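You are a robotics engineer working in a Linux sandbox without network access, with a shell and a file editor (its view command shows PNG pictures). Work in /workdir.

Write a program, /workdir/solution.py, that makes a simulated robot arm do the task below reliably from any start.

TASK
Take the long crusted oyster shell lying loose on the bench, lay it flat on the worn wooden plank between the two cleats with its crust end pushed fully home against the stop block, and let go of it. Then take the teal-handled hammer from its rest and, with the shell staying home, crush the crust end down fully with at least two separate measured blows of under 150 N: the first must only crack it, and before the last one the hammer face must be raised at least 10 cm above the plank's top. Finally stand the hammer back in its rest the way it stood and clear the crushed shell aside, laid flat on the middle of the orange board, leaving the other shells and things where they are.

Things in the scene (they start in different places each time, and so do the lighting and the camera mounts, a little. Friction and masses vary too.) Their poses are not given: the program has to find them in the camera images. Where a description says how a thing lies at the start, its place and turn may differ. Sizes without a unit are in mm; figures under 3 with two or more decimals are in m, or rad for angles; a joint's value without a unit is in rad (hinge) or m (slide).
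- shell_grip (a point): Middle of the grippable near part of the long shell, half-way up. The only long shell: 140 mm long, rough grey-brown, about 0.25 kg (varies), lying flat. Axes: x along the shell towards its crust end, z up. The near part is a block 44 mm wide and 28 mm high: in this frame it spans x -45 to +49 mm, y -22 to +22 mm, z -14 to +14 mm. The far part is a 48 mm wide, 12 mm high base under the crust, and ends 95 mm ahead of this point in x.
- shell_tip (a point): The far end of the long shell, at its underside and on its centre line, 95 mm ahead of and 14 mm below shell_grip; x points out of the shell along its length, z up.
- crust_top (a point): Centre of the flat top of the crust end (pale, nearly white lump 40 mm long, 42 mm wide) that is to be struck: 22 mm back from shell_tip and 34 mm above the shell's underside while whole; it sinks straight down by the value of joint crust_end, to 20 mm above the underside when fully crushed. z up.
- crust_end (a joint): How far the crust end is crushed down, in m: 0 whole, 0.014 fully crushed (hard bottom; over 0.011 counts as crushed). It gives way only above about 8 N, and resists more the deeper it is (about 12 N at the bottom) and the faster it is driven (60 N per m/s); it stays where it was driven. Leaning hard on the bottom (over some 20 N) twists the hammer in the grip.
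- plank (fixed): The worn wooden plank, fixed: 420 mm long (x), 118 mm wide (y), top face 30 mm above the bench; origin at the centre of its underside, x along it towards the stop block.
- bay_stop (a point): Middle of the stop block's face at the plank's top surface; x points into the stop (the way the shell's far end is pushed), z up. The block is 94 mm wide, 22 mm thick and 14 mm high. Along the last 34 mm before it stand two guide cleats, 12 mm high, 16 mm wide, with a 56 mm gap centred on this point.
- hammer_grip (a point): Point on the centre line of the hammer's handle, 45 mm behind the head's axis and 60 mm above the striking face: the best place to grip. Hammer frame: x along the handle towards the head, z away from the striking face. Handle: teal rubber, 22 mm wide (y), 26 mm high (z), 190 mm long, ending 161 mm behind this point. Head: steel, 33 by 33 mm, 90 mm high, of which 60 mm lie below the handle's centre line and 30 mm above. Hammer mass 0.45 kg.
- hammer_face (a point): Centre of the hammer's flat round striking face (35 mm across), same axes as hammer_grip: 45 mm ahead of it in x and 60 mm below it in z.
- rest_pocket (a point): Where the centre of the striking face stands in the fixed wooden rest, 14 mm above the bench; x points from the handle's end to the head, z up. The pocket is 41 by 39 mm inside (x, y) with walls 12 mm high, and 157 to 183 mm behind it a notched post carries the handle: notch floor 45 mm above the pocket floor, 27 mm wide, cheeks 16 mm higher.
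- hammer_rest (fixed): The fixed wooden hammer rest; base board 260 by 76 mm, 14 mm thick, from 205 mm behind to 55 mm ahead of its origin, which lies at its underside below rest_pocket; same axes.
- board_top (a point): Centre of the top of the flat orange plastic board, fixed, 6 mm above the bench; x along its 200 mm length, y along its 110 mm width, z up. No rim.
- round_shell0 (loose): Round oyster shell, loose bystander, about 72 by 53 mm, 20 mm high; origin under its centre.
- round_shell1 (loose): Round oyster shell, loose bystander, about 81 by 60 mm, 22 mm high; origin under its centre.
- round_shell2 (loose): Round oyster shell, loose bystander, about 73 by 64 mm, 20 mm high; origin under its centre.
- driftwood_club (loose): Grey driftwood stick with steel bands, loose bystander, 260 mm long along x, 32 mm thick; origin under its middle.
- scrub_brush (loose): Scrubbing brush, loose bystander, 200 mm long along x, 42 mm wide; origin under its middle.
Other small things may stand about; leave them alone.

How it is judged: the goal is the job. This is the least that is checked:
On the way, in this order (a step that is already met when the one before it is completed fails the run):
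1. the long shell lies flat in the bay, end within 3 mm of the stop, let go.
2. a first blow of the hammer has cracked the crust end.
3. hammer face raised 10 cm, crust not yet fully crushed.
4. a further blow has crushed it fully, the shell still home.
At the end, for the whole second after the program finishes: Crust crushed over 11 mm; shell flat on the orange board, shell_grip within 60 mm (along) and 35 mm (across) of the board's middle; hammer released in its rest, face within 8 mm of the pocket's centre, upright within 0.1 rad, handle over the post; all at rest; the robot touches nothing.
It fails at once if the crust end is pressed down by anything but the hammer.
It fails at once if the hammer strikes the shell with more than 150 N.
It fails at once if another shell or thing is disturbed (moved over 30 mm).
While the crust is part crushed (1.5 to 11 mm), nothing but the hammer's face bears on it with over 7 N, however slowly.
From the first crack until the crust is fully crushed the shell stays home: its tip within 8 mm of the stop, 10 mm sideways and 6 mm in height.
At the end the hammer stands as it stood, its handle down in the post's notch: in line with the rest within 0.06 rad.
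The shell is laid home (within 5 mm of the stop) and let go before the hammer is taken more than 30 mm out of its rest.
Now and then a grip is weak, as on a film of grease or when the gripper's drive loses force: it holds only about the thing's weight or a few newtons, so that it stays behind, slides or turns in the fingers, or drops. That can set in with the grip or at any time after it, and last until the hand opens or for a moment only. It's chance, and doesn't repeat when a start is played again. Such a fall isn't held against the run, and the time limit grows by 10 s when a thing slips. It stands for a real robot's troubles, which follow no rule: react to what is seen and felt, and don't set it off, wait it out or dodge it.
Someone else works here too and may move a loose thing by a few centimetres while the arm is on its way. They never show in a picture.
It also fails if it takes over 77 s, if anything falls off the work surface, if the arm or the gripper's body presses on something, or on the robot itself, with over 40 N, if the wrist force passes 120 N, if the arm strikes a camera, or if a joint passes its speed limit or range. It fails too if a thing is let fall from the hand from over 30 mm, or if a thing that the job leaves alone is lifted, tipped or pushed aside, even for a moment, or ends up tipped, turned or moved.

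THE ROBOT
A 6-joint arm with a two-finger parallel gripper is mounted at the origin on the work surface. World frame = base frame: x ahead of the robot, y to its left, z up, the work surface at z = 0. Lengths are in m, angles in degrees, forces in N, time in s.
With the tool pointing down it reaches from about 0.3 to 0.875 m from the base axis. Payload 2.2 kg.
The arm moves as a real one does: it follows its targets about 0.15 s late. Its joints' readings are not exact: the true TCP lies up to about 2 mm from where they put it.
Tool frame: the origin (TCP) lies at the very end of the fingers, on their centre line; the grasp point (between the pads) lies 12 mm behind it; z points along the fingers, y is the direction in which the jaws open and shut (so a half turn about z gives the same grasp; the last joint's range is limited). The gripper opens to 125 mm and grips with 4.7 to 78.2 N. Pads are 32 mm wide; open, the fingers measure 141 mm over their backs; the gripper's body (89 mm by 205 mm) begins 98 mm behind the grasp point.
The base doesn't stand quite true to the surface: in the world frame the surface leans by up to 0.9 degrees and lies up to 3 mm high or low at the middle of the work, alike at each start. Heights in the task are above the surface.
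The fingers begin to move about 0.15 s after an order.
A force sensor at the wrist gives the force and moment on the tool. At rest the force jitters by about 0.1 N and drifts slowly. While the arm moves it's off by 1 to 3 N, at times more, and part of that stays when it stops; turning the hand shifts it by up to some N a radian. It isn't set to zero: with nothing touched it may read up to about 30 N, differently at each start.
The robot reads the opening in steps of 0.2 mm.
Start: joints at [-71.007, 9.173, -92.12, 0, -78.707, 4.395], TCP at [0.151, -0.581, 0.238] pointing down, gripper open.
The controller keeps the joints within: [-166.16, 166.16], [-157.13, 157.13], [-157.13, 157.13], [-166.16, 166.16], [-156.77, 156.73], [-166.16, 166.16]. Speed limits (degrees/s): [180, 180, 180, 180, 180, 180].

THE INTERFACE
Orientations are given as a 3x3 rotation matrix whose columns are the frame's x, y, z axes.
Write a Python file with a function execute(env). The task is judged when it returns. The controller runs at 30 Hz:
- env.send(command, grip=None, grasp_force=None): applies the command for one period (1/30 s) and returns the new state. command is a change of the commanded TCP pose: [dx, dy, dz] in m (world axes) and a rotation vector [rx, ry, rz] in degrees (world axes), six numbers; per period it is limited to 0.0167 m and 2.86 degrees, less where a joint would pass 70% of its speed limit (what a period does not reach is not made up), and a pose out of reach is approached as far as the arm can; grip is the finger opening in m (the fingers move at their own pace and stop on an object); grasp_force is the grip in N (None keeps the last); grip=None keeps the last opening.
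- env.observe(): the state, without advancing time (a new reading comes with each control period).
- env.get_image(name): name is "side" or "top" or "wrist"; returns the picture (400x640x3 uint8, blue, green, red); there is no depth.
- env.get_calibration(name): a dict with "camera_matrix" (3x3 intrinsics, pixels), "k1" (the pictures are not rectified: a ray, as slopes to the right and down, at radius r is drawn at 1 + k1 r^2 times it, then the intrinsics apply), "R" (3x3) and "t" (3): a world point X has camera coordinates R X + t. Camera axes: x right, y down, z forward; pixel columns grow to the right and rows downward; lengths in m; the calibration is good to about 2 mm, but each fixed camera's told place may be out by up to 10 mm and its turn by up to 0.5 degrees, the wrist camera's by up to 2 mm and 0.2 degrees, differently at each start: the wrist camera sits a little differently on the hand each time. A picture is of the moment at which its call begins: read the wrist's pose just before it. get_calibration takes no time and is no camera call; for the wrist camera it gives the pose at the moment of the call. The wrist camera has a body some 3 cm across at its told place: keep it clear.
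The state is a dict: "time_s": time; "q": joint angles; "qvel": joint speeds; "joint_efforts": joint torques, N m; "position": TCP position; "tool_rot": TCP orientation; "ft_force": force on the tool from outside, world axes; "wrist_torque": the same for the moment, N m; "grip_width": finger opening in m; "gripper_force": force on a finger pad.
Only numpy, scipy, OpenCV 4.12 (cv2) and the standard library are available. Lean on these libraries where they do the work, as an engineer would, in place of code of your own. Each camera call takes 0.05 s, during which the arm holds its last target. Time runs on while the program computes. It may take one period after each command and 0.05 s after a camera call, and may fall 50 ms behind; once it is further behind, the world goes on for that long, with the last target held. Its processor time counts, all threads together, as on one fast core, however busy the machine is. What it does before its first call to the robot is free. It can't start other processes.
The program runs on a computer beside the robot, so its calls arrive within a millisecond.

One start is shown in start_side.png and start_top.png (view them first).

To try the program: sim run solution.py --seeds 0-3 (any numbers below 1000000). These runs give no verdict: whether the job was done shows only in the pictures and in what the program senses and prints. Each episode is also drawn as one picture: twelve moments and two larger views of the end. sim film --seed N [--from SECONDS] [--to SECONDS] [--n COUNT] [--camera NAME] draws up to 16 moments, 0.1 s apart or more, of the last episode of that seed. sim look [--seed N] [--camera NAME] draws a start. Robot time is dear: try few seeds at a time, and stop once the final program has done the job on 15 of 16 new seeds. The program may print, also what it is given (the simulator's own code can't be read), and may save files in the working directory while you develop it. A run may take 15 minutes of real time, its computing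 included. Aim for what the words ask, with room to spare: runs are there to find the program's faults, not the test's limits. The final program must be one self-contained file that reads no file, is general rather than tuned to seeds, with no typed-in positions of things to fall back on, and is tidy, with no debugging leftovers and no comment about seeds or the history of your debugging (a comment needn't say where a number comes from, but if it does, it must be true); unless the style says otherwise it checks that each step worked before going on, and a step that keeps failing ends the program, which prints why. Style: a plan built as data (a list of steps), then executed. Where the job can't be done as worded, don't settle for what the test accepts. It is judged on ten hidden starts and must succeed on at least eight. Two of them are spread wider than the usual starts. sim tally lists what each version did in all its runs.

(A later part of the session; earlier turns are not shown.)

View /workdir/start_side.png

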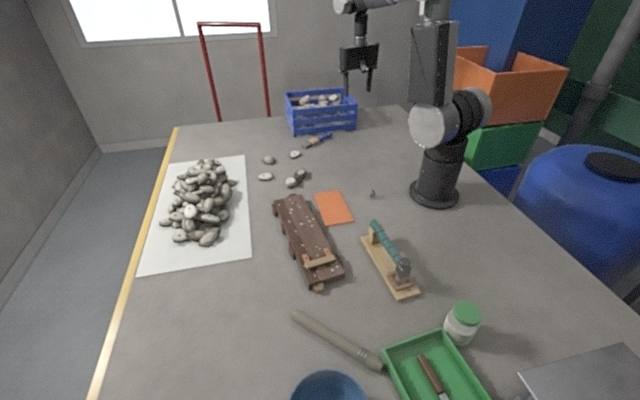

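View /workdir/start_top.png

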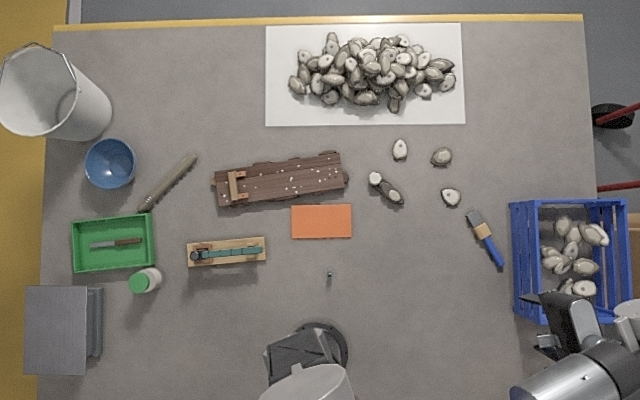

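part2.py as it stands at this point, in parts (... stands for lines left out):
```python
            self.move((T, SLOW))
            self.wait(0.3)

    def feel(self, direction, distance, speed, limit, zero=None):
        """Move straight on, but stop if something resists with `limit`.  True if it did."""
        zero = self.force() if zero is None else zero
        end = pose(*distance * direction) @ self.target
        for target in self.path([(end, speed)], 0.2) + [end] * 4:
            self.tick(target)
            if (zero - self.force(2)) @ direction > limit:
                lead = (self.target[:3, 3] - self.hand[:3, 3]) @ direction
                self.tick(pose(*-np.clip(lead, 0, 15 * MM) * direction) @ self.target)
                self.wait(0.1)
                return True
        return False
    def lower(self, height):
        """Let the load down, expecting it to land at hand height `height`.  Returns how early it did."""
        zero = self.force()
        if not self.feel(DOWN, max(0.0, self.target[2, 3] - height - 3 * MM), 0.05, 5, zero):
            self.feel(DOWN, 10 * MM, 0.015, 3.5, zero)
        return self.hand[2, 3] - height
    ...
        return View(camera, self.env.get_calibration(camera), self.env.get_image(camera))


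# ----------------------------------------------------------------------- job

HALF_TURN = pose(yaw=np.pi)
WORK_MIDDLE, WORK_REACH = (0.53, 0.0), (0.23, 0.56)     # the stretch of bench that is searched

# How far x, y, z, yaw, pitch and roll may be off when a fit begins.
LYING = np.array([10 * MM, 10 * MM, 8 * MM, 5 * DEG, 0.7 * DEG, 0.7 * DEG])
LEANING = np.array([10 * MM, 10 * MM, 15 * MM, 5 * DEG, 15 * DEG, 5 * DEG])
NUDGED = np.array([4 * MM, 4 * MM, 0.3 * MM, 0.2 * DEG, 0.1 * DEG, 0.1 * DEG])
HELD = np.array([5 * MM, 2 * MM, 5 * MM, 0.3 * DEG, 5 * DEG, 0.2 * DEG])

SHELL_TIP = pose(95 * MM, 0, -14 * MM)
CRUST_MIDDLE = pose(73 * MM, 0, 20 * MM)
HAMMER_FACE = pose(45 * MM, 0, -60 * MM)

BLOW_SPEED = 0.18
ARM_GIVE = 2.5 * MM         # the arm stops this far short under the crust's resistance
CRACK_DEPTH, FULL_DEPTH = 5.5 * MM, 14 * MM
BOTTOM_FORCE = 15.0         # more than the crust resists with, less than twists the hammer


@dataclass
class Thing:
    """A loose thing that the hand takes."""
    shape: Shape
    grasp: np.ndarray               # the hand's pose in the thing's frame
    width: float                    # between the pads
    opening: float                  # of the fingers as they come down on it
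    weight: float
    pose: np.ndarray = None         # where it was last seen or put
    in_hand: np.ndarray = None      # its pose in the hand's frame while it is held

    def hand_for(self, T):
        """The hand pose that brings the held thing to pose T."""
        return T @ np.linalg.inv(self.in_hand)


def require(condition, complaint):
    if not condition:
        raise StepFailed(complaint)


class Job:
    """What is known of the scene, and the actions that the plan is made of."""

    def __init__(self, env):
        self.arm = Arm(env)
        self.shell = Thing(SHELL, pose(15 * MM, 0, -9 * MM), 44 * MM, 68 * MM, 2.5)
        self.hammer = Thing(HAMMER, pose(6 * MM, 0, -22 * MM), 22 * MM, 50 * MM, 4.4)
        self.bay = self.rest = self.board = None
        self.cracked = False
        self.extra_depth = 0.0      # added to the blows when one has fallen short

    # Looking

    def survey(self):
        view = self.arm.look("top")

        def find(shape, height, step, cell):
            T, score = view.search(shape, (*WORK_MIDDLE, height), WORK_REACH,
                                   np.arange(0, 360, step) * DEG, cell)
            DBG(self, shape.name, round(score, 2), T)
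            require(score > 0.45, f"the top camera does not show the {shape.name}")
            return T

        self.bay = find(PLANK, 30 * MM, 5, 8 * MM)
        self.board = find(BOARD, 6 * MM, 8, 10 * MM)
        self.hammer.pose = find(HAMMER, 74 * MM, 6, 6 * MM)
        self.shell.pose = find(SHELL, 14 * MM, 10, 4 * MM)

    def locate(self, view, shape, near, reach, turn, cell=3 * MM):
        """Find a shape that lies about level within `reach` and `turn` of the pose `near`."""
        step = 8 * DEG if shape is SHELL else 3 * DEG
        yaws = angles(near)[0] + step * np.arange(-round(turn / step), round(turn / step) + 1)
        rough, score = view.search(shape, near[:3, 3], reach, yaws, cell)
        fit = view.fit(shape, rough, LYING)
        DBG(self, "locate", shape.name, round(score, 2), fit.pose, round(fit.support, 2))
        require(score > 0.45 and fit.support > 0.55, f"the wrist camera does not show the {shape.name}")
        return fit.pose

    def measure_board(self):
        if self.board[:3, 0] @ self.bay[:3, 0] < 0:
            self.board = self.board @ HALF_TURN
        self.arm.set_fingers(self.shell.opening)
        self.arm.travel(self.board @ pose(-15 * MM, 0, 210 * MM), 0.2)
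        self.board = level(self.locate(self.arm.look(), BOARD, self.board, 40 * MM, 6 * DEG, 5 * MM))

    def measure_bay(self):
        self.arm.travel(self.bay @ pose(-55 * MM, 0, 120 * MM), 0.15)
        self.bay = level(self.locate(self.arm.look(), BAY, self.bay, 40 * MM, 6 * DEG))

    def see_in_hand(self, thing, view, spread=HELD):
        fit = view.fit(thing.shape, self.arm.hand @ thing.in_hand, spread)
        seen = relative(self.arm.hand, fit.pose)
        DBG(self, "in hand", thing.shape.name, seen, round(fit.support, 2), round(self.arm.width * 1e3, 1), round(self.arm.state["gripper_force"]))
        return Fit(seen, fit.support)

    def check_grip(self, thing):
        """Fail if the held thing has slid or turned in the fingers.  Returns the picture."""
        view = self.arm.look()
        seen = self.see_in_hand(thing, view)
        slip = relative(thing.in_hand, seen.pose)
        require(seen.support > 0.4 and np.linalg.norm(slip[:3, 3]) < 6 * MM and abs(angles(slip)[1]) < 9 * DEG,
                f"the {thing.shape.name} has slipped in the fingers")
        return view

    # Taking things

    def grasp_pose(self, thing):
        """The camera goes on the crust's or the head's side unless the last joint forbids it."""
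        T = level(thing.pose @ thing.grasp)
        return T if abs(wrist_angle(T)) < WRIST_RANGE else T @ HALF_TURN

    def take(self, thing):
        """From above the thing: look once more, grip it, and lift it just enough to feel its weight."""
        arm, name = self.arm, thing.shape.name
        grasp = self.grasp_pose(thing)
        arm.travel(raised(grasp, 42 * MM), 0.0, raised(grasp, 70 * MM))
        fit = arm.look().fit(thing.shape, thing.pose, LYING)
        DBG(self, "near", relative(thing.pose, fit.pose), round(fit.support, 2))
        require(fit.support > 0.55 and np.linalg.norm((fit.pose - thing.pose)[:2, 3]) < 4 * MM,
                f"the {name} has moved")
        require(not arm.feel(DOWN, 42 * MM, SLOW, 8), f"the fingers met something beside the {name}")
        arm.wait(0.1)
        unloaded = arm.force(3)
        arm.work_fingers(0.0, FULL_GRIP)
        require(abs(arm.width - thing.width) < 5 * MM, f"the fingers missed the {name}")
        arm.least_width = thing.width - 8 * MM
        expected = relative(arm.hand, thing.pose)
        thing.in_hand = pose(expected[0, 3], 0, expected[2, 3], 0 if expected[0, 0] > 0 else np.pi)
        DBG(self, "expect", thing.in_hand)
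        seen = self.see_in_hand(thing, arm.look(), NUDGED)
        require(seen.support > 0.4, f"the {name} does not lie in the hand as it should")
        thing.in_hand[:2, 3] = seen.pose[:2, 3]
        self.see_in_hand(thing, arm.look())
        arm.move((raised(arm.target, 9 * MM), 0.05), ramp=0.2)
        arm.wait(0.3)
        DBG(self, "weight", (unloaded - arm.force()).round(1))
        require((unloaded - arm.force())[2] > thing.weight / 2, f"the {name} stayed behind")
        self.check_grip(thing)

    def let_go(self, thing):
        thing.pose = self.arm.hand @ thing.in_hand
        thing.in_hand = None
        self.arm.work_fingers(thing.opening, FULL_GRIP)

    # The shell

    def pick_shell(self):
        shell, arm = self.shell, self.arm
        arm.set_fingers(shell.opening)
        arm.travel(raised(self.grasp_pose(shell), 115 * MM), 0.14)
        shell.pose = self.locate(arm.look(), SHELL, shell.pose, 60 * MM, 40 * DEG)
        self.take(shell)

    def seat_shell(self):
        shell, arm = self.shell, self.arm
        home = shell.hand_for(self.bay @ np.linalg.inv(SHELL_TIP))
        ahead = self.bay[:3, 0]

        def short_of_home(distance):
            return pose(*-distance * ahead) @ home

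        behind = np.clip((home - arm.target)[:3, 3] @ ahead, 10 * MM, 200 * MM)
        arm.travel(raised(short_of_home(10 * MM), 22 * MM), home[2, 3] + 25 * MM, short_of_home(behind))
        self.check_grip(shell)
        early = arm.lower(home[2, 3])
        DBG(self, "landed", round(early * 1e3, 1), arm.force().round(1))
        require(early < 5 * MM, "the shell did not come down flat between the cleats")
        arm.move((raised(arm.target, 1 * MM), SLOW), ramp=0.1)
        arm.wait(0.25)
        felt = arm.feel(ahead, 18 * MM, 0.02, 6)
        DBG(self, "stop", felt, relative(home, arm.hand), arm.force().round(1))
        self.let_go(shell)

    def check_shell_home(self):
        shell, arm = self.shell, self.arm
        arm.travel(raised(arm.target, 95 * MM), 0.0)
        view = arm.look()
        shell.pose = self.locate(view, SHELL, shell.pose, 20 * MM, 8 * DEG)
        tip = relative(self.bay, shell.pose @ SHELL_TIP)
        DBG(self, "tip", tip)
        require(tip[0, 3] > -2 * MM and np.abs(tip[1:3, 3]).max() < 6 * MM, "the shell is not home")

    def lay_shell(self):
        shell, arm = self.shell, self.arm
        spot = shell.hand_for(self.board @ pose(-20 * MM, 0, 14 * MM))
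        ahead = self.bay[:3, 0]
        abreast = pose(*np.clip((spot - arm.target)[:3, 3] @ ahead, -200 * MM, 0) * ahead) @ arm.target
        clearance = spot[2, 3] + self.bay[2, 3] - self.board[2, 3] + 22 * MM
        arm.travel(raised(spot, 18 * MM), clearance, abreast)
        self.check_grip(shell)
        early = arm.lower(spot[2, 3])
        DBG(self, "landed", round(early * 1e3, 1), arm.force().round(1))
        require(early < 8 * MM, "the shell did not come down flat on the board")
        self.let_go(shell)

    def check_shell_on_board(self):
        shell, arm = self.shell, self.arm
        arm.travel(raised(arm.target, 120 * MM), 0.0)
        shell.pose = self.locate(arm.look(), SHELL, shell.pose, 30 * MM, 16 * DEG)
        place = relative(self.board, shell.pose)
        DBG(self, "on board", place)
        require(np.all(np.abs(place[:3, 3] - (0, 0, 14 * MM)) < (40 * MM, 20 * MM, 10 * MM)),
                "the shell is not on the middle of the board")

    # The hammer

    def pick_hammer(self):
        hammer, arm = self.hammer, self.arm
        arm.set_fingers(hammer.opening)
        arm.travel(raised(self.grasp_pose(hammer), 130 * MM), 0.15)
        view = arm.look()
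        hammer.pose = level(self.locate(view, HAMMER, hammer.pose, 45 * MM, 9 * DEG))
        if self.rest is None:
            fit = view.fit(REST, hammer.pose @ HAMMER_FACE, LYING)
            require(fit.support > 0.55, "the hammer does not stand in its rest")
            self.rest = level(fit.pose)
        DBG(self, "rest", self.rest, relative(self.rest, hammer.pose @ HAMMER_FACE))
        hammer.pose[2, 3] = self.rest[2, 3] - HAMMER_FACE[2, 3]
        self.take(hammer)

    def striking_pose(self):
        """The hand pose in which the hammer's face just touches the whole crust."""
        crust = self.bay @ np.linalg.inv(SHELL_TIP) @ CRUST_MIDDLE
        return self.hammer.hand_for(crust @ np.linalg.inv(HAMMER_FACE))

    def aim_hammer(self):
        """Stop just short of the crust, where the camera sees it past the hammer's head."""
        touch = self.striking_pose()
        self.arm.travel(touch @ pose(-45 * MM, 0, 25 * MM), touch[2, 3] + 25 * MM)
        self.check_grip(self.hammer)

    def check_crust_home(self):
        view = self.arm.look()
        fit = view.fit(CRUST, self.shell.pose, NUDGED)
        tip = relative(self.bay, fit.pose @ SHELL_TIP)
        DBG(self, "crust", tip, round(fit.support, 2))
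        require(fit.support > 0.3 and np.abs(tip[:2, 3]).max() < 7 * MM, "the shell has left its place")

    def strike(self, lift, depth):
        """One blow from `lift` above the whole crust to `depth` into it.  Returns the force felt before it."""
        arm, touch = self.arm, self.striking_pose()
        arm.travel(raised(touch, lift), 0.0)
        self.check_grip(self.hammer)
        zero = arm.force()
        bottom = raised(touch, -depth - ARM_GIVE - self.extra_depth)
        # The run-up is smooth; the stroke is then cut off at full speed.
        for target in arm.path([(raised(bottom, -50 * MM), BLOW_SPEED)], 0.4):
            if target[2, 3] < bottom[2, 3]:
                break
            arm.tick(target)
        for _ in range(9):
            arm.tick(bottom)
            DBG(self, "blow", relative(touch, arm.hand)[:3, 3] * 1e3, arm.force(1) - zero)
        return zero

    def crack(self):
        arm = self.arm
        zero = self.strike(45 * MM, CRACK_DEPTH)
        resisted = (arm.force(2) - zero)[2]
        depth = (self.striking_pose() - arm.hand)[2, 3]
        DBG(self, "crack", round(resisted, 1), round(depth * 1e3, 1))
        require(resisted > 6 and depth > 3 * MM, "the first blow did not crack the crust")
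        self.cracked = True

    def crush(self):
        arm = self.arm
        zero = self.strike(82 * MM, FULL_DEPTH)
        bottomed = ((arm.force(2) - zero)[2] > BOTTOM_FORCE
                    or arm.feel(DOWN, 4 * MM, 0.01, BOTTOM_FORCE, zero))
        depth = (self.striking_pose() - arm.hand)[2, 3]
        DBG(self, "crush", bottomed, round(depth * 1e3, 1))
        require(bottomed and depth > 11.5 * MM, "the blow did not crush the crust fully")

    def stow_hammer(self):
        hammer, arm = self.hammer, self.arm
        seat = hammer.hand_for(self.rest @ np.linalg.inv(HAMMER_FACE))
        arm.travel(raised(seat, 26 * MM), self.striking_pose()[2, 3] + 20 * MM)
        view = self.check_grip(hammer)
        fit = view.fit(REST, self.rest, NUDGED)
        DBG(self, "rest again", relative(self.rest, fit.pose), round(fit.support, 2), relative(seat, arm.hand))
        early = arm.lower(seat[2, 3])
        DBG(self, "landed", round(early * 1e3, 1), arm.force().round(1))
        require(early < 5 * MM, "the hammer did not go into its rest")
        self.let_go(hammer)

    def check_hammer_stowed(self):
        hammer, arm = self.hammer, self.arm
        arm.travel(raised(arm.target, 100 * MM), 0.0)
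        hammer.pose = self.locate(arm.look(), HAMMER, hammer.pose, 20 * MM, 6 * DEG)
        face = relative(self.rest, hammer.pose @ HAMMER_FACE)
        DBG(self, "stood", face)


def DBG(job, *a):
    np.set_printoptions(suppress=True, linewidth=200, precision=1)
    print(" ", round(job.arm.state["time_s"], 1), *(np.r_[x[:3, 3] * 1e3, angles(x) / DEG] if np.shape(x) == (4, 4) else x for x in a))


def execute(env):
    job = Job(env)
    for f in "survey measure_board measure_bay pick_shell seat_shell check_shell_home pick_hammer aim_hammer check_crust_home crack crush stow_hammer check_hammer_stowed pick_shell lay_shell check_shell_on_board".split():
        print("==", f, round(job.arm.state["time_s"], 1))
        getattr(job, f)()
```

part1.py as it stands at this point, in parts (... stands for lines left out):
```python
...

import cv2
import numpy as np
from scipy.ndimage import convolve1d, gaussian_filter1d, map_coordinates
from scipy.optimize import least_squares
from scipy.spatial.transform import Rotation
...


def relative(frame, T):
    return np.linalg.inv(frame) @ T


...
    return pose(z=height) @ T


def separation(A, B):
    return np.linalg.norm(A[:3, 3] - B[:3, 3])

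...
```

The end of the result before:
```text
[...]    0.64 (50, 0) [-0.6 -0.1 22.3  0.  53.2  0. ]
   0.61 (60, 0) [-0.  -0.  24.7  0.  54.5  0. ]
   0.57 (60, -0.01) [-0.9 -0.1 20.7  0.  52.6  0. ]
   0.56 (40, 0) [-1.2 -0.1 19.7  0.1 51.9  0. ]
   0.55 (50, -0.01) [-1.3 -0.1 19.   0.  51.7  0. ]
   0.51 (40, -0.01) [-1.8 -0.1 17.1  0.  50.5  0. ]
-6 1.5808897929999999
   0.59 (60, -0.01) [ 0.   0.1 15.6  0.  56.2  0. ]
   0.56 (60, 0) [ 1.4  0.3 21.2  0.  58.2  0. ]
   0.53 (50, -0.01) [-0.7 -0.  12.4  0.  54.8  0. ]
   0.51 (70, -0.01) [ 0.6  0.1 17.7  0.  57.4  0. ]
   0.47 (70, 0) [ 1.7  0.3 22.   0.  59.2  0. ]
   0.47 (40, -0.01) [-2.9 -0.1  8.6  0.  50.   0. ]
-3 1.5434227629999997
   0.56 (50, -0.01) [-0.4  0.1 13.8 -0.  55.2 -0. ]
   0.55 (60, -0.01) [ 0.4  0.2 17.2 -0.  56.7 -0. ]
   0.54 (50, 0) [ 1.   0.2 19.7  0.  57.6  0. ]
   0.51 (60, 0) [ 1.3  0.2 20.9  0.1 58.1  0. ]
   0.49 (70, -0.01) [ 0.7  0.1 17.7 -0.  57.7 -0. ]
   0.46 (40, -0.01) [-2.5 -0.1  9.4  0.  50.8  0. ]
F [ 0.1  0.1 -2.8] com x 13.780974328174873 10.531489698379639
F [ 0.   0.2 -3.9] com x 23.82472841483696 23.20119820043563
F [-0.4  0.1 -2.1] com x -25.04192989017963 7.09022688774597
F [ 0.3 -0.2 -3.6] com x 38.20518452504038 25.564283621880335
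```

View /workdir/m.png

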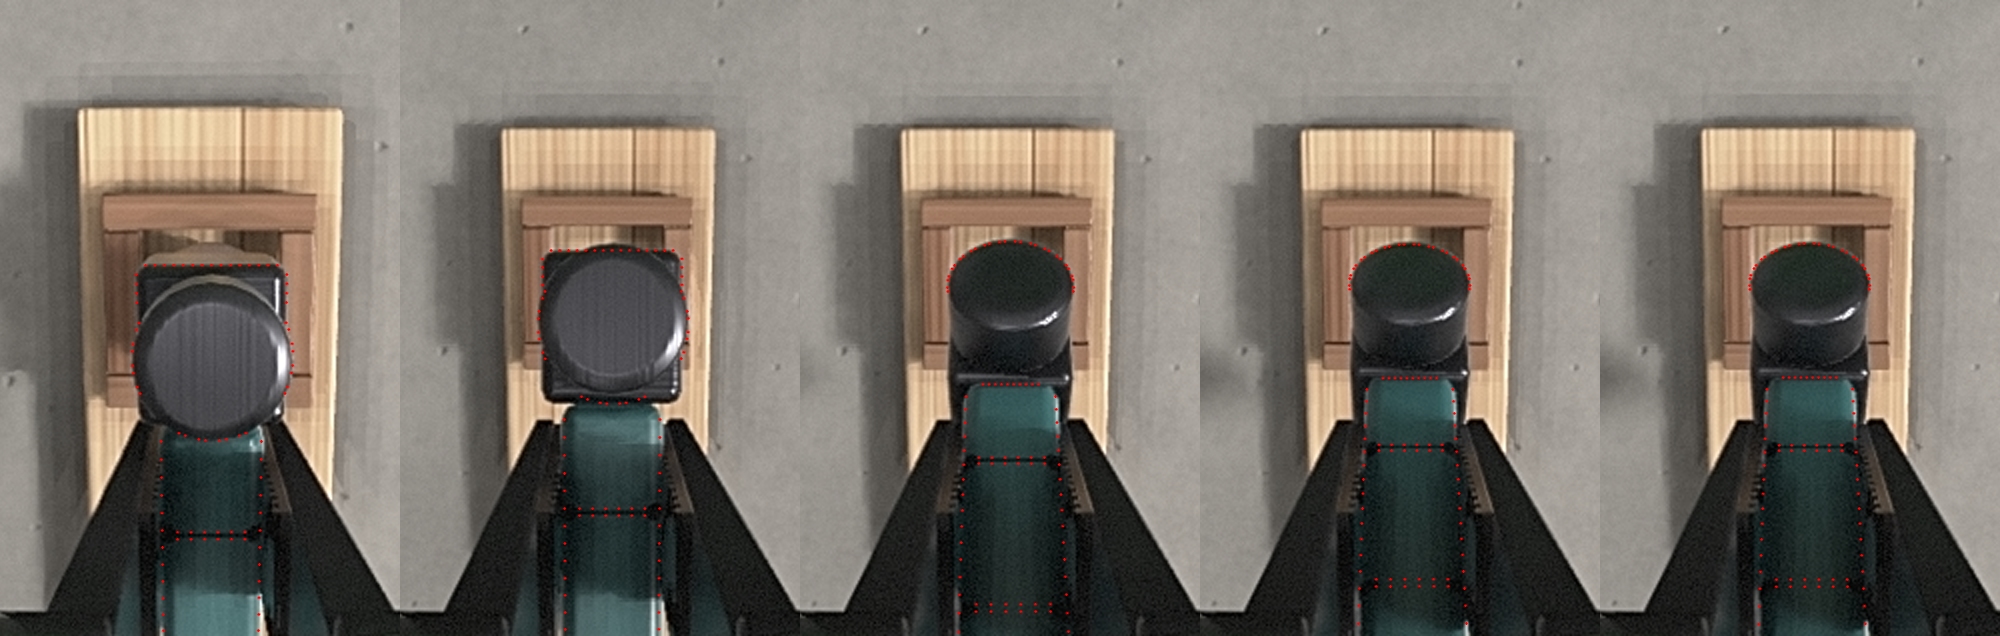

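```bash
cd /workdir; python3 - <<'E'
s=open('part2.py').read()
a=s.index('# ----------------------------------------------------------------------- job')
s=s[:a]
s=s.replace('''    def feel(self, direction''','''    def halt(self, direction):
        """Take back the distance by which the command is ahead of the hand."""
        lead = (self.target[:3, 3] - self.hand[:3, 3]) @ direction
        self.tick(shifted(self.target, -np.clip(lead, 0, 16 * MM) * direction))

    def feel(self, direction''')
s=s.replace('''                lead = (self.target[:3, 3] - self.hand[:3, 3]) @ direction
                self.tick(pose(*-np.clip(lead, 0, 15 * MM) * direction) @ self.target)
''','''                self.halt(direction)
''').replace("end = pose(*distance * direction) @ self.target","end = shifted(self.target, max(distance, 0.0) * direction)")
s=s.replace("max(0.0, self.target[2, 3] - height - 3 * MM)","self.target[2, 3] - height - 3 * MM")
s+='''# ----------------------------------------------------------------------- job

HALF_TURN = pose(yaw=np.pi)
WORK_MIDDLE, WORK_REACH = (0.53, 0.0), (0.23, 0.56)     # the stretch of bench that is searched

# How far x, y, z, yaw, pitch and roll may be off when a fit begins.
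UNITS = np.array([MM, MM, MM, DEG, DEG, DEG])
LYING = UNITS * (10, 10, 8, 5, 0.7, 0.7)
LEANING = UNITS * (10, 10, 15, 5, 10, 3)
NUDGED = UNITS * (4, 4, 0.3, 0.2, 0.1, 0.1)
HELD = UNITS * (5, 2, 5, 0.3, 5, 0.2)

SHELL_TIP = pose(95 * MM, 0, -14 * MM)
CRUST_MIDDLE = pose(73 * MM, 0, 20 * MM)
HAMMER_FACE = pose(45 * MM, 0, -60 * MM)
HAMMER_TOE = pose(62.5 * MM, 0, -60 * MM)       # the front edge of the face

BLOW_SPEED = 0.18
CRACK_DEPTH, CRUSH_DEPTH = 5.5 * MM, 15 * MM
ARM_GIVE = 2.5 * MM         # the arm stops this far short under the crust's resistance
BOTTOM_FORCE = 15.0         # more than the crust resists with
BLOW_LIMIT = 18.0           # less than twists the hammer in the grip


@dataclass
class Thing:
    """A loose thing that the hand takes."""
    shape: Shape
    grasp: np.ndarray               # the hand's pose in the thing's frame
    width: float                    # between the pads
    opening: float                  # of the fingers as they come down on it
    weight: float
    working_end: np.ndarray         # the point that has to be placed exactly
    play: float                     # if that point moves further in the hand, the thing has slipped
    pose: np.ndarray = None         # where it was last seen or put
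    in_hand: np.ndarray = None      # its pose in the hand's frame while it is held
    landing: float = None           # the hand's height when the held thing rests on what is below
    upset: bool = False             # it may not lie level
    lost: bool = False              # it may lie well away from `pose`

    def hand_for(self, T):
        """The hand pose that brings the held thing to pose T."""
        return T @ inv(self.in_hand)


def require(condition, complaint):
    if not condition:
        raise StepFailed(complaint)


def best_fit(fits):
    return max(fits, key=lambda fit: fit.support)


def locate(view, shape, near, reach, turn, cell=3 * MM, either_way=False):
    """Find a shape that lies about level within `reach` and `turn` of the pose `near`."""
    step = (8 if either_way else 3) * DEG
    yaws = angles(near)[0] + step * np.arange(-round(turn / step), round(turn / step) + 1)
    matches = [view.search(shape, near[:3, 3], reach, yaws + flip, cell)
               for flip in ((0, np.pi) if either_way else (0,))]
    fits = [view.fit(shape, T, LYING) for T, score in matches if score > 0.35]
    DBG(None, "locate", shape.name, [round(s, 2) for _, s in matches], [round(float(f.support), 2) for f in fits], *[f.pose for f in fits[:1]])
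    require(fits, f"the wrist camera does not show the {shape.name}")
    return best_fit(fits)


class Job:
    """What is known of the scene, and the actions that the plan is made of."""

    def __init__(self, env):
        self.arm = Arm(env)
        self.shell = Thing(SHELL, grasp=pose(20 * MM, 0, -8 * MM), width=44 * MM, opening=68 * MM,
                           weight=2.5, working_end=SHELL_TIP, play=11 * MM)
        self.hammer = Thing(HAMMER, grasp=pose(6 * MM, 0, -22 * MM), width=22 * MM, opening=50 * MM,
                            weight=4.4, working_end=HAMMER_FACE, play=2.5 * MM)
        self.bay = self.rest = self.board = None
        self.cracked = self.crushed = False
        self.extra_depth = 0.0      # added to the blows when one has fallen short

    # Looking

    def survey(self):
        view = self.arm.look("top")

        def find(shape, height, step, cell):
            T, score = view.search(shape, (*WORK_MIDDLE, height), WORK_REACH,
                                   np.arange(0, 360, step) * DEG, cell)
            DBG(self, shape.name, round(score, 2), T)
            require(score > 0.45, f"the top camera does not show the {shape.name}")
            return T

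        self.bay = find(PLANK, 30 * MM, 5, 8 * MM)
        self.board = find(BOARD, 6 * MM, 8, 10 * MM)
        self.hammer.pose = find(FAR_HAMMER, 74 * MM, 6, 6 * MM)
        self.shell.pose = find(FAR_SHELL, 14 * MM, 10, 4 * MM)
        if self.board[:3, 0] @ self.bay[:3, 0] < 0:
            self.board = self.board @ HALF_TURN

    def measure_fixture(self, shape, rough, viewpoint, cell):
        self.arm.travel(rough @ viewpoint, 0.15)
        fit = locate(self.arm.look(), shape, rough, 45 * MM, 6 * DEG, cell)
        require(fit.support > 0.5, f"the wrist camera does not show the {shape.name} clearly")
        return level(fit.pose)

    def measure_board(self):
        self.board = self.measure_fixture(BOARD, self.board, pose(-15 * MM, 0, 210 * MM), 5 * MM)

    def measure_bay(self):
        self.bay = self.measure_fixture(BAY, self.bay, pose(-55 * MM, 0, 120 * MM), 3 * MM)

    def see(self, thing, reach):
        """Measure a loose thing's pose from where the hand is.  Returns the picture."""
        view = self.arm.look()
        thing.lost = True
        fit = locate(view, thing.shape, thing.pose, reach, 24 * DEG, either_way=True)
        if thing.upset:
            leaning = best_fit(view.fit(thing.shape, fit.pose @ pose(pitch=pitch * DEG), LEANING, (12, 6, 3, 2))
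                               for pitch in (-20, -8, 8, 20))
            DBG(self, "leaning", leaning.pose, round(leaning.support, 2))
            if leaning.support > fit.support + 0.05 and abs(angles(leaning.pose)[1]) > 3 * DEG:
                fit = leaning
        require(fit.support > 0.55, f"the {thing.shape.name} is not to be seen the right way up")
        thing.pose, thing.lost = fit.pose, False
        return view

    def hover_over(self, thing):
        """Find a loose thing and stop above it.  Returns the picture taken there."""
        arm = self.arm
        arm.set_fingers(thing.opening)
        if thing.lost:
            x, y, _ = thing.pose[:3, 3]
            arm.travel(pose(x, y, 0.26, angles(arm.target)[0]) @ pose(-10 * MM), 0.2)
            near = pose(x, y, (self.bay[2, 3] + self.board[2, 3]) / 2 - thing.working_end[2, 3])
            thing.pose = locate(arm.look(), thing.shape, near, 0.15, 90 * DEG, 5 * MM, either_way=True).pose
        arm.travel(raised(level(self.grasp_pose(thing)), 125 * MM), 0.15)
        return self.see(thing, 60 * MM)

    def check_grip(self, thing):
        """Fail if the held thing has slid or turned in the fingers.  Returns the picture."""
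        view = self.arm.look()
        expected = self.arm.hand @ thing.in_hand
        fit = view.fit(thing.shape, expected, HELD)
        moved = separation(fit.pose @ thing.working_end, expected @ thing.working_end)
        DBG(self, "grip", thing.shape.name, round(moved * 1e3, 1), round(fit.support, 2), relative(self.arm.hand, fit.pose), round(self.arm.width * 1e3, 1), round(self.arm.state["gripper_force"]))
        require(fit.support > 0.35 and moved < thing.play, f"the {thing.shape.name} has slipped in the fingers")
        return view

    # Taking and leaving things

    def grasp_pose(self, thing):
        """The camera goes on the crust's or the head's side unless the last joint forbids it."""
        yaw, pitch, _ = angles(thing.pose)
        T = pose(*thing.pose[:3, 3], yaw, pitch if abs(pitch) > 2 * DEG else 0) @ thing.grasp
        return T if abs(wrist_angle(T)) < WRIST_RANGE else T @ HALF_TURN

    def take(self, thing):
        """From above the thing: look once more, grip it, and lift it just enough to feel its weight."""
        arm, name = self.arm, thing.shape.name
        grasp = self.grasp_pose(thing)
        arm.travel(raised(grasp, 42 * MM), 0.0, raised(grasp, 80 * MM))
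        fit = arm.look().fit(thing.shape, thing.pose, LYING)
        DBG(self, "near", relative(thing.pose, fit.pose), round(fit.support, 2))
        require(fit.support > 0.45 and np.linalg.norm((fit.pose - thing.pose)[:2, 3]) < 5 * MM,
                f"the {name} has moved")
        require(not arm.feel(DOWN, 42 * MM, SLOW, 8), f"the fingers met something beside the {name}")
        arm.wait(0.1)
        unloaded = arm.force(3)
        arm.work_fingers(0.0, FULL_GRIP)
        require(abs(arm.width - thing.width) < 5 * MM, f"the fingers missed the {name}")
        arm.least_width = thing.width - 8 * MM
        thing.landing = arm.target[2, 3]

        # The pads square the thing to the hand; the camera tells where it has ended up.
        x, _, z = relative(arm.hand, thing.pose)[:3, 3]
        thing.in_hand = pose(x, 0, z, 0 if grasp[:3, 0] @ thing.pose[:3, 0] > 0 else np.pi)
        fit = arm.look().fit(thing.shape, arm.hand @ thing.in_hand, NUDGED)
        DBG(self, "held", thing.in_hand, relative(arm.hand, fit.pose), round(fit.support, 2))
        require(fit.support > 0.35, f"the {name} does not lie in the hand as it should")
        thing.in_hand[:2, 3] = relative(arm.hand, fit.pose)[:2, 3]

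        arm.move((raised(arm.target, 9 * MM), 0.05), ramp=0.2)
        arm.wait(0.3)
        DBG(self, "weight", (unloaded - arm.force()).round(1))
        require((unloaded - arm.force())[2] > 0.4 * thing.weight, f"the {name} stayed behind")
        self.check_grip(thing)
        thing.upset = False

    def let_go(self, thing):
        if thing.in_hand is not None:
            thing.pose, thing.in_hand = self.arm.hand @ thing.in_hand, None
        self.arm.work_fingers(thing.opening, FULL_GRIP)

    def holds(self, thing):
        return thing.in_hand is not None and self.arm.width > thing.width - 8 * MM

    def put_down(self, thing):
        """After a failure: let a held thing down on what is below it, and open the hand."""
        arm = self.arm
        arm.least_width = 0.0
        thing.upset = True
        if self.holds(thing):
            arm.feel(DOWN, arm.target[2, 3] - thing.landing, 0.04, 4)
            if arm.hand[2, 3] > thing.landing + 4 * MM:     # it is askew: a light grip lets it turn flat
                arm.work_fingers(0.0, LIGHT_GRIP)
                arm.feel(DOWN, arm.target[2, 3] - thing.landing, 0.03, 12)
        elif thing.in_hand is not None:
            thing.lost = True
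        self.let_go(thing)

    # The shell

    def pick_shell(self):
        self.hover_over(self.shell)
        self.take(self.shell)

    def put_shell_down(self):
        self.put_down(self.shell)

    def seat_shell(self):
        shell, arm = self.shell, self.arm
        home = shell.hand_for(self.bay @ inv(SHELL_TIP))
        shell.landing = home[2, 3]
        ahead = self.bay[:3, 0]
        # The last stretch runs along the plank, well clear of the hammer in its rest.
        run_in = np.clip((home - arm.target)[:3, 3] @ ahead, 10 * MM, 200 * MM)
        arm.travel(raised(shifted(home, -10 * MM * ahead), 22 * MM), home[2, 3] + 25 * MM,
                   shifted(home, -run_in * ahead))
        self.check_grip(shell)
        early = arm.lower(home[2, 3])
        DBG(self, "landed", round(early * 1e3, 1), arm.force().round(1))
        require(early < 7 * MM, "the shell did not come down flat between the cleats")
        arm.move((raised(arm.target, 1 * MM), SLOW), ramp=0.1)
        arm.wait(0.25)
        felt = arm.feel(ahead, 18 * MM, 0.02, 6)
        DBG(self, "stop", felt, relative(home, arm.hand), arm.force().round(1))
        self.let_go(shell)

    def look_back(self, thing, frame):
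        """Rise from a thing just let go; returns its pose in `frame`."""
        self.arm.travel(raised(self.arm.target, 115 * MM), 0.0)
        self.see(thing, 25 * MM)
        DBG(self, "look back", relative(frame, thing.pose), relative(frame, thing.pose @ thing.working_end))
        return relative(frame, thing.pose)

    def check_shell_home(self):
        x, y, z = (self.look_back(self.shell, self.bay) @ SHELL_TIP)[:3, 3]
        require(x > -2 * MM and abs(y) < 6 * MM and abs(z) < 7 * MM, "the shell is not home")

    def lay_shell(self):
        shell, arm = self.shell, self.arm
        spot = shell.hand_for(self.board @ pose(-20 * MM, 0, 14 * MM))
        shell.landing = spot[2, 3]
        ahead = self.bay[:3, 0]
        run_out = np.clip((arm.target - spot)[:3, 3] @ ahead, 0, 200 * MM)
        clearance = spot[2, 3] + self.bay[2, 3] - self.board[2, 3] + 22 * MM
        arm.travel(raised(spot, 18 * MM), clearance, shifted(arm.target, -run_out * ahead))
        self.check_grip(shell)
        early = arm.lower(spot[2, 3])
        DBG(self, "landed", round(early * 1e3, 1), arm.force().round(1))
        require(early < 9 * MM, "the shell did not come down flat on the board")
        self.let_go(shell)

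    def check_shell_on_board(self):
        place = self.look_back(self.shell, self.board)
        require(np.all(np.abs(place[:3, 3] - (0, 0, 14 * MM)) < (40 * MM, 20 * MM, 10 * MM))
                and abs(angles(place)[1]) < 4 * DEG, "the shell is not flat on the middle of the board")

    # The hammer

    def pick_hammer(self):
        hammer = self.hammer
        view = self.hover_over(hammer)
        if self.rest is None:
            fit = view.fit(REST, level(hammer.pose) @ HAMMER_FACE, LYING)
            DBG(self, "rest", fit.pose, round(fit.support, 2), relative(fit.pose, hammer.pose @ HAMMER_FACE))
            require(fit.support > 0.55, "the hammer's rest is not to be seen")
            self.rest = level(fit.pose)
        if separation(self.rest, hammer.pose @ HAMMER_FACE) < 7 * MM:
            hammer.pose[2, 3] = self.rest[2, 3] - HAMMER_FACE[2, 3]     # the rest gives the better height
        self.take(hammer)

    def put_hammer_down(self):
        self.put_down(self.hammer)

    def striking_pose(self):
        """The hand pose in which the hammer's face just touches the whole crust."""
        return self.hammer.hand_for(self.bay @ inv(SHELL_TIP) @ CRUST_MIDDLE @ inv(HAMMER_FACE))

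    def crust_depth(self):
        return (self.striking_pose() - self.arm.hand)[2, 3]

    def aim_hammer(self):
        """Stop just short of the crust, where the camera sees it past the hammer's head."""
        touch = self.striking_pose()
        self.arm.travel(touch @ pose(-45 * MM, 0, 28 * MM), touch[2, 3] + 28 * MM)
        self.check_grip(self.hammer)

    def check_crust_home(self):
        fit = self.arm.look().fit(CRUST, self.shell.pose, NUDGED, (10, 5, 2))
        tip = relative(self.bay, fit.pose @ SHELL_TIP)
        DBG(self, "crust", tip, round(fit.support, 2))
        require(fit.support > 0.25 and np.abs(tip[:2, 3]).max() < 7 * MM, "the shell has left its place")

    def strike(self, lift, depth):
        """One blow from `lift` above the whole crust to `depth` into it.

        Returns the force sensor's reading before the blow, and the load at its end.
        """
        arm, touch = self.arm, self.striking_pose()
        arm.travel(raised(touch, lift), 0.0)
        require(-self.crust_depth() > lift - 8 * MM, "the hammer did not rise far enough")
        self.check_grip(self.hammer)
        zero = arm.force()
        # The run-up is smooth; the stroke is then cut off at full speed.
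        end = raised(touch, -depth - ARM_GIVE - self.extra_depth)
        run_up = arm.path([(raised(end, -50 * MM), BLOW_SPEED)], 0.4)
        for target in [T for T in run_up if T[2, 3] > end[2, 3]] + [end] * 9:
            arm.tick(target)
            load = (arm.force(1) - zero)[2]
            if load > BLOW_LIMIT:
                arm.halt(DOWN)
                break
        return zero, load

    def judge_blow(self, deep_enough, complaint):
        DBG(self, "blow depth", round(self.crust_depth() * 1e3, 1), deep_enough)
        self.check_grip(self.hammer)
        if not deep_enough:
            self.extra_depth += 1.5 * MM
            raise StepFailed(complaint)

    def crack(self):
        _, load = self.strike(45 * MM, CRACK_DEPTH)
        DBG(self, "load", round(load, 1))
        self.judge_blow(load > 6 and self.crust_depth() > 3 * MM, "the blow did not crack the crust")
        self.cracked = True

    def crush(self):
        zero, load = self.strike(82 * MM, CRUSH_DEPTH)
        DBG(self, "load", round(load, 1), round(self.crust_depth() * 1e3, 1))
        bottomed = load > BOTTOM_FORCE or self.arm.feel(DOWN, 4 * MM, 0.01, BOTTOM_FORCE, zero)
        self.judge_blow(bottomed and self.crust_depth() > 11.5 * MM, "the blow did not crush the crust fully")
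        self.crushed = True
        self.shell.shape = CRUSHED_SHELL

    def stow_hammer(self):
        hammer, arm = self.hammer, self.arm
        seat = hammer.hand_for(self.rest @ inv(HAMMER_FACE))
        arm.travel(raised(seat, 28 * MM), self.striking_pose()[2, 3] + 20 * MM)
        fit = self.check_grip(hammer).fit(REST, self.rest, NUDGED)
        DBG(self, "rest again", relative(self.rest, fit.pose), round(fit.support, 2), relative(seat, arm.hand))
        if fit.support > 0.55:
            seat = shifted(seat, (fit.pose - self.rest)[:3, 3] * (1, 1, 0))
        arm.move((raised(seat, 22 * MM), SLOW), ramp=0.15)
        arm.wait(0.15)
        early = arm.lower(seat[2, 3])
        DBG(self, "landed", round(early * 1e3, 1), arm.force().round(1))
        require(early < 5 * MM, "the hammer did not go into its rest")
        self.check_grip(hammer)
        self.let_go(hammer)

    def check_hammer_stowed(self):
        face = self.look_back(self.hammer, self.rest) @ HAMMER_FACE
        require(np.abs(face[:3, 3]).max() < 6 * MM and np.abs(angles(face)).max() < 2.5 * DEG,
                "the hammer does not stand in its rest as it stood")

    def recover_hammer(self):
        """After a failure with the hammer in hand: keep it if the grip is sound, else set it down."""
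        hammer, arm = self.hammer, self.arm
        if self.holds(hammer):
            try:
                arm.travel(raised(arm.target, self.striking_pose()[2, 3] + 35 * MM - arm.target[2, 3]), 0.0)
                self.check_grip(hammer)
                return
            except StepFailed:
                pass
        if self.holds(hammer):
            self.stand_hammer_on_plank()
        self.put_down(hammer)

    def measure_hammer_in_hand(self):
        """Find the hammer again after it has swung about the grip."""
        hammer, hand, view = self.hammer, self.arm.hand, self.arm.look()
        pivot = pose(0, 0, -hammer.grasp[2, 3])
        fit = best_fit(view.fit(HAMMER_HEAD_DOWN if pitch > 10 else HAMMER,
                                hand @ pivot @ pose(pitch=pitch * DEG) @ pose(-hammer.grasp[0, 3]),
                                1.5 * HELD, (14, 6, 2))
                       for pitch in range(-24, 70, 12))
        DBG(self, "swung", relative(hand, fit.pose), round(fit.support, 2))
        require(fit.support > 0.3, "the hammer cannot be made out in the hand")
        x, y, z = relative(hand, fit.pose)[:3, 3]
        hammer.in_hand = pose(x, y, z, 0, angles(relative(hand, fit.pose))[1])

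    def stand_hammer_on_plank(self):
        """Put a hammer that hangs head down on its toe, behind the shell, and roll it upright."""
        hammer, arm = self.hammer, self.arm
        toe = self.bay @ pose(-195 * MM)

        def tipped(pitch):
            return toe @ pose(pitch=pitch) @ inv(HAMMER_TOE)

        arm.travel(raised(tipped(0) @ hammer.grasp, 75 * MM), 0.0)
        self.measure_hammer_in_hand()
        tilt = max(angles(hammer.in_hand)[1], 0.0)
        start = hammer.hand_for(tipped(tilt))
        arm.travel(raised(start, 18 * MM), 0.0)
        hammer.in_hand = raised(hammer.in_hand, -arm.lower(start[2, 3]))

        # The hand turns with the hammer until its weight is behind the toe; from there
        # a light grip lets it turn in the fingers.
        balanced = min(tilt, 24 * DEG)
        arm.move(*((hammer.hand_for(tipped(pitch)), 0.08) for pitch in np.linspace(tilt, balanced, 5)))
        arm.work_fingers(0.0, LIGHT_GRIP)
        pads = arm.target @ pose(0, 0, hammer.in_hand[2, 3])
        on_handle = relative(tipped(balanced), pads)
        arm.move(*((shifted(arm.target, (tipped(pitch) @ on_handle - pads)[:3, 3]), 0.04)
                   for pitch in np.linspace(balanced, 0, 4)))
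        arm.wait(0.3)
        hammer.in_hand, hammer.landing = relative(arm.hand, tipped(0)), arm.hand[2, 3]


# ---------------------------------------------------------------------- plan

@dataclass
class Step:
    name: str
    action: Callable
    recover: Callable = None        # run after a failure
    back_to: str = None             # the step to go on from then; by default this one
    skip: Callable = None           # true when the step is not needed (any more)
    tries: int = 4


PLAN = [
    Step("survey the bench", Job.survey),
    Step("measure the board", Job.measure_board),
    Step("measure the bay", Job.measure_bay),

    Step("pick up the shell", Job.pick_shell, Job.put_shell_down, tries=6),
    Step("seat the shell", Job.seat_shell, Job.put_shell_down, "pick up the shell"),
    Step("check that the shell is home", Job.check_shell_home, Job.put_shell_down, "pick up the shell"),

    Step("pick up the hammer", Job.pick_hammer, Job.put_hammer_down,
         skip=lambda job: job.holds(job.hammer), tries=6),
    Step("aim the hammer", Job.aim_hammer, Job.recover_hammer, "pick up the hammer",
         skip=lambda job: job.crushed),
    Step("check that the shell is still home", Job.check_crust_home, Job.stow_hammer, "pick up the shell",
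         skip=lambda job: job.cracked),
    Step("crack the crust", Job.crack, Job.recover_hammer, "pick up the hammer",
         skip=lambda job: job.cracked),
    Step("crush the crust", Job.crush, Job.recover_hammer, "pick up the hammer",
         skip=lambda job: job.crushed),
    Step("stand the hammer in its rest", Job.stow_hammer, Job.recover_hammer, "pick up the hammer"),
    Step("check the hammer", Job.check_hammer_stowed, Job.put_hammer_down, "pick up the hammer"),

    Step("pick up the crushed shell", Job.pick_shell, Job.put_shell_down, tries=6),
    Step("lay the shell on the board", Job.lay_shell, Job.put_shell_down, "pick up the crushed shell"),
    Step("check the shell on the board", Job.check_shell_on_board, Job.put_shell_down,
         "pick up the crushed shell"),
]


def recover(job, step):
    """Run a step's recovery.  If that fails too, only a thing that has fallen can be gone on with."""
    try:
        if step.recover:
            step.recover(job)
    except StepFailed as failure:
        print(f"Recovering from '{step.name}' failed: {failure}.")
        for thing in (job.shell, job.hammer):
            if thing.in_hand is not None and not job.holds(thing):
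                job.put_down(thing)
        return not (job.holds(job.shell) or job.holds(job.hammer))
    return True


def execute(env):
    job = Job(env)
    names = [step.name for step in PLAN]
    failures = Counter()
    index = 0
    while index < len(PLAN):
        step = PLAN[index]
        try:
            if not (step.skip and step.skip(job)):
                DBG(job, "==", step.name)
                step.action(job)
            index += 1
        except StepFailed as failure:
            failures[step.name] += 1
            print(f"{job.arm.state['time_s']:.1f} s: '{step.name}' failed: {failure}.")
            if not recover(job, step) or failures[step.name] >= step.tries:
                print(f"Giving up at '{step.name}': {failure}.")
                return
            index = names.index(step.back_to or step.name)
    print(f"Job done after {job.arm.state['time_s']:.1f} s.")
'''
open('part2.py','w').write(s)
s=open('part1.py').read()
s=s.replace("from scipy.ndimage import convolve1d, gaussian_filter1d, map_coordinates","from numpy.linalg import inv\nfrom scipy.ndimage import convolve1d, gaussian_filter1d").replace("np.linalg.inv(frame)","inv(frame)")
s=s.replace("def separation(","def shifted(T, offset):\n    return pose(*offset) @ T\n\n\ndef separation(")
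open('part1.py','w').write(s)
E
cat > dbg.py <<'E'

def DBG(job, *a):
    np.set_printoptions(suppress=True, linewidth=200, precision=1)
    print(" ", round(job.arm.state["time_s"], 1) if job else "", *(np.r_[x[:3, 3] * 1e3, angles(x) / DEG] if np.shape(x) == (4, 4) else x for x in a))
E
cat > inj.py <<'E'

_aim=Job.aim_hammer
_n=[0]
def _aim2(job):
    _n[0]+=1
    if _n[0]==1:
        job.arm.travel(raised(job.arm.target,.05),0);job.arm.tick(grasp_force=4.7)
    _aim(job)
for _s in PLAN:
    if _s.action is _aim:_s.action=_aim2
E
cat part1.py part2.py dbg.py inj.py rec.py > dev.py; sim run dev.py --seeds 0
```

```text
seed 0: ran (64.43 s, 1.05 s of it while the program computed)
  peaks (forces smoothed over 0.04 s; joint_speed as a share of its limit): {'wrist_N': 10.52, 'joint_speed': 0.57}
  printed:
      0.0 == survey the bench
      0.0 plank 0.84 [683.2 206.8  30.   80.    0.    0. ]
      0.0 orange board 0.91 [ 480. -110.    6.   88.    0.    0.]
      0.0 hammer 0.78 [530.6 405.2  74.   96.    0.    0. ]
      0.0 long shell 0.88 [ 480.7 -439.7   14.   140.     0.     0. ]
      0.0 == measure the board
       locate orange board [0.93] [1.0] [ 475.8 -112.1    2.3   88.9    0.    -0.1]
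      3.1 == measure the bay
       locate bay [0.81] [0.88] [669.8 196.8  30.8  81.6  -0.1   0. ]
      4.7 == pick up the shell
       locate long shell [0.79, 0.73] [0.95, 0.4] [ 475.5 -441.3   11.1  143.5    0.1    0.1]
      8.2 near [ 0.   0.  -0.9 -0.4  0.1 -0. ] 0.87
      9.5 held [ 19.9   0.    7.3 180.    0.    0. ] [ 20.   -0.5   7.3 180.    0.   -0. ] 0.96
      10.2 weight [-0.1 -0.6  2.7]
      10.2 grip long shell 0.2 1.0 [ 20.   -0.5   7.1 180.    0.   -0. ] 43.7 78
      10.2 == seat the shell
      12.6 grip long shell 0.2 1.0 [ 19.9  -0.6   7.2 180.   -0.1  -0. ] 43.7 78
      14.0 landed 2.0 [ 4.9  5.7 -8.3]
      15.5 stop True [-2.8  0.   3.5  0.1 -0.3 -0.1] [  5.6  -1.6 -13.8]
      15.9 == check that the shell is home
       locate long shell [0.85, 0.78] [0.93, 0.36] [656.7 104.8  46.9  82.1  -0.    0.1]
      17.0 look back [-93.   -0.4  16.1   0.4  -0.    0.1] [ 2.   0.3  2.1  0.4 -0.   0.1]
      17.0 == pick up the hammer
       locate hammer [0.64, 0.53] [0.84, 0.38] [522.6 401.4  73.9  98.3  -0.1  -0.1]
      20.2 rest [518.3 446.3  12.5  98.1  -0.1   0. ] 0.96 [ 0.1  2.1  1.6  0.1 -0.  -0.1]
      21.4 near [ 0.4 -0.1  2.  -0.1 -0.  -0.1] 0.86
      22.6 held [-6.3  0.  21.2  0.   0.   0. ] [-6.2 -0.4 21.3  0.  -0.  -0. ] 0.66
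      23.4 weight [0.1 0.  4.7]
      23.4 grip hammer 1.3 0.71 [-5.9 -0.4 22.8  0.   0.3 -0. ] 21.3 78
      23.4 == aim the hammer
      25.9 grip hammer 1.9 0.16 [-7.  -1.1 21.2 -0.   0.8  0. ] 21.9 5
    25.9 s: 'aim the hammer' failed: the hammer has slipped in the fingers.
      26.8 grip hammer 4.1 0.16 [-6.9 -0.9 19.1 -0.   1.6  0. ] 21.9 5
      27.9 swung [ 2.6 -0.7 18.5  0.2 47.   0.1] 0.48
      33.3 == pick up the hammer
       locate hammer [0.51, 0.35] [0.44] [628.2 -86.1  80.7  83.   -0.    0. ]
      34.6 leaning [627.2 -93.7  68.4  82.5 -22.1  -1.8] 0.75
      35.9 near [ 4.9  0.1  4.6 -0.3  0.1  0.1] 0.94
      37.2 held [-6.6  0.  21.5  0.   0.   0. ] [-3.7 -0.6 21.5  0.   0.  -0. ] 0.34
    37.2 s: 'pick up the hammer' failed: the hammer does not lie in the hand as it should.
      38.0 == pick up the hammer
       locate hammer [0.57, 0.36] [0.51, 0.22] [628.2 -88.3  55.1  82.6  -0.1   0.1]
      39.5 leaning [627.2 -95.2  62.5  82.9 -20.6  -1. ] 0.77
      40.7 near [ 6.4  0.2  6.2  0.2 -0.1 -0. ] 0.75
      42.0 held [-6.6  0.  21.5  0.   0.   0. ] [-6.8 -0.3 21.5  0.   0.   0. ] 0.27
    42.0 s: 'pick up the hammer' failed: the hammer does not lie in the hand as it should.
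      42.8 == pick up the hammer
       locate hammer [0.56, 0.36] [0.5, 0.16] [628.3 -88.2  55.   83.1  -0.    0. ]
      44.3 leaning [627.4 -94.7  64.1  83.4 -21.   -1. ] 0.77
      45.6 near [ 5.3  0.   4.4  0.2 -0.  -0.1] 0.75
      46.8 held [-6.5  0.  21.5  0.   0.   0. ] [-2.4 -1.  21.5  0.   0.  -0. ] 0.39
      47.6 weight [0.3 0.5 4.1]
      47.6 grip hammer 8.2 0.69 [ 0.4 -0.6 28.6  0.1 -0.4 -0. ] 21.1 78
    47.6 s: 'pick up the hammer' failed: the hammer has slipped in the fingers.
      48.6 == pick up the hammer
       locate hammer [0.57, 0.36] [0.45, 0.11] [629.5 -88.7  56.5  83.8  -0.1   0. ]
      50.1 leaning [628.7 -95.2  63.9  83.8 -21.1  -1. ] 0.74
      51.3 near [ 5.4  0.1  4.3  0.2  0.  -0.1] 0.71
      52.6 held [-6.5  0.  21.5  0.   0.   0. ] [-2.2 -1.1 21.5  0.   0.  -0. ] 0.34
    52.6 s: 'pick up the hammer' failed: the hammer does not lie in the hand as it should.
      53.4 == pick up the hammer
       locate hammer [0.55, 0.36] [0.52, 0.14] [629.6 -88.6  55.2  84.   -0.   -0. ]
      54.9 leaning [629.  -95.4  63.   84.2 -20.7  -1.1] 0.77
      56.2 near [ 6.   0.4  5.7  0.1 -0.1  0. ] 0.71
      57.4 held [-6.5  0.  21.5  0.   0.   0. ] [-7.1 -0.  21.5  0.   0.  -0. ] 0.22
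    57.4 s: 'pick up the hammer' failed: the hammer does not lie in the hand as it should.
      58.2 == pick up the hammer
       locate hammer [0.56, 0.36] [0.53, 0.19] [629.8 -88.5  55.2  84.4  -0.    0. ]
      59.7 leaning [629.  -95.7  62.2  84.6 -20.6  -0.8] 0.79
      61.0 near [ 6.7  0.3  6.5  0.1 -0.1 -0.1] 0.7
      62.2 held [-6.6  0.  21.4  0.   0.   0. ] [-6.7 -0.1 21.5  0.   0.   0. ] 0.28
    62.2 s: 'pick up the hammer' failed: the hammer does not lie in the hand as it should.
    Giving up at 'pick up the hammer': the hammer does not lie in the hand as it should.
    saved d/r2173228.pk t 63.0667
seed 0 drawn, picture: /workdir/pics/film_8_0.png
1 run
```

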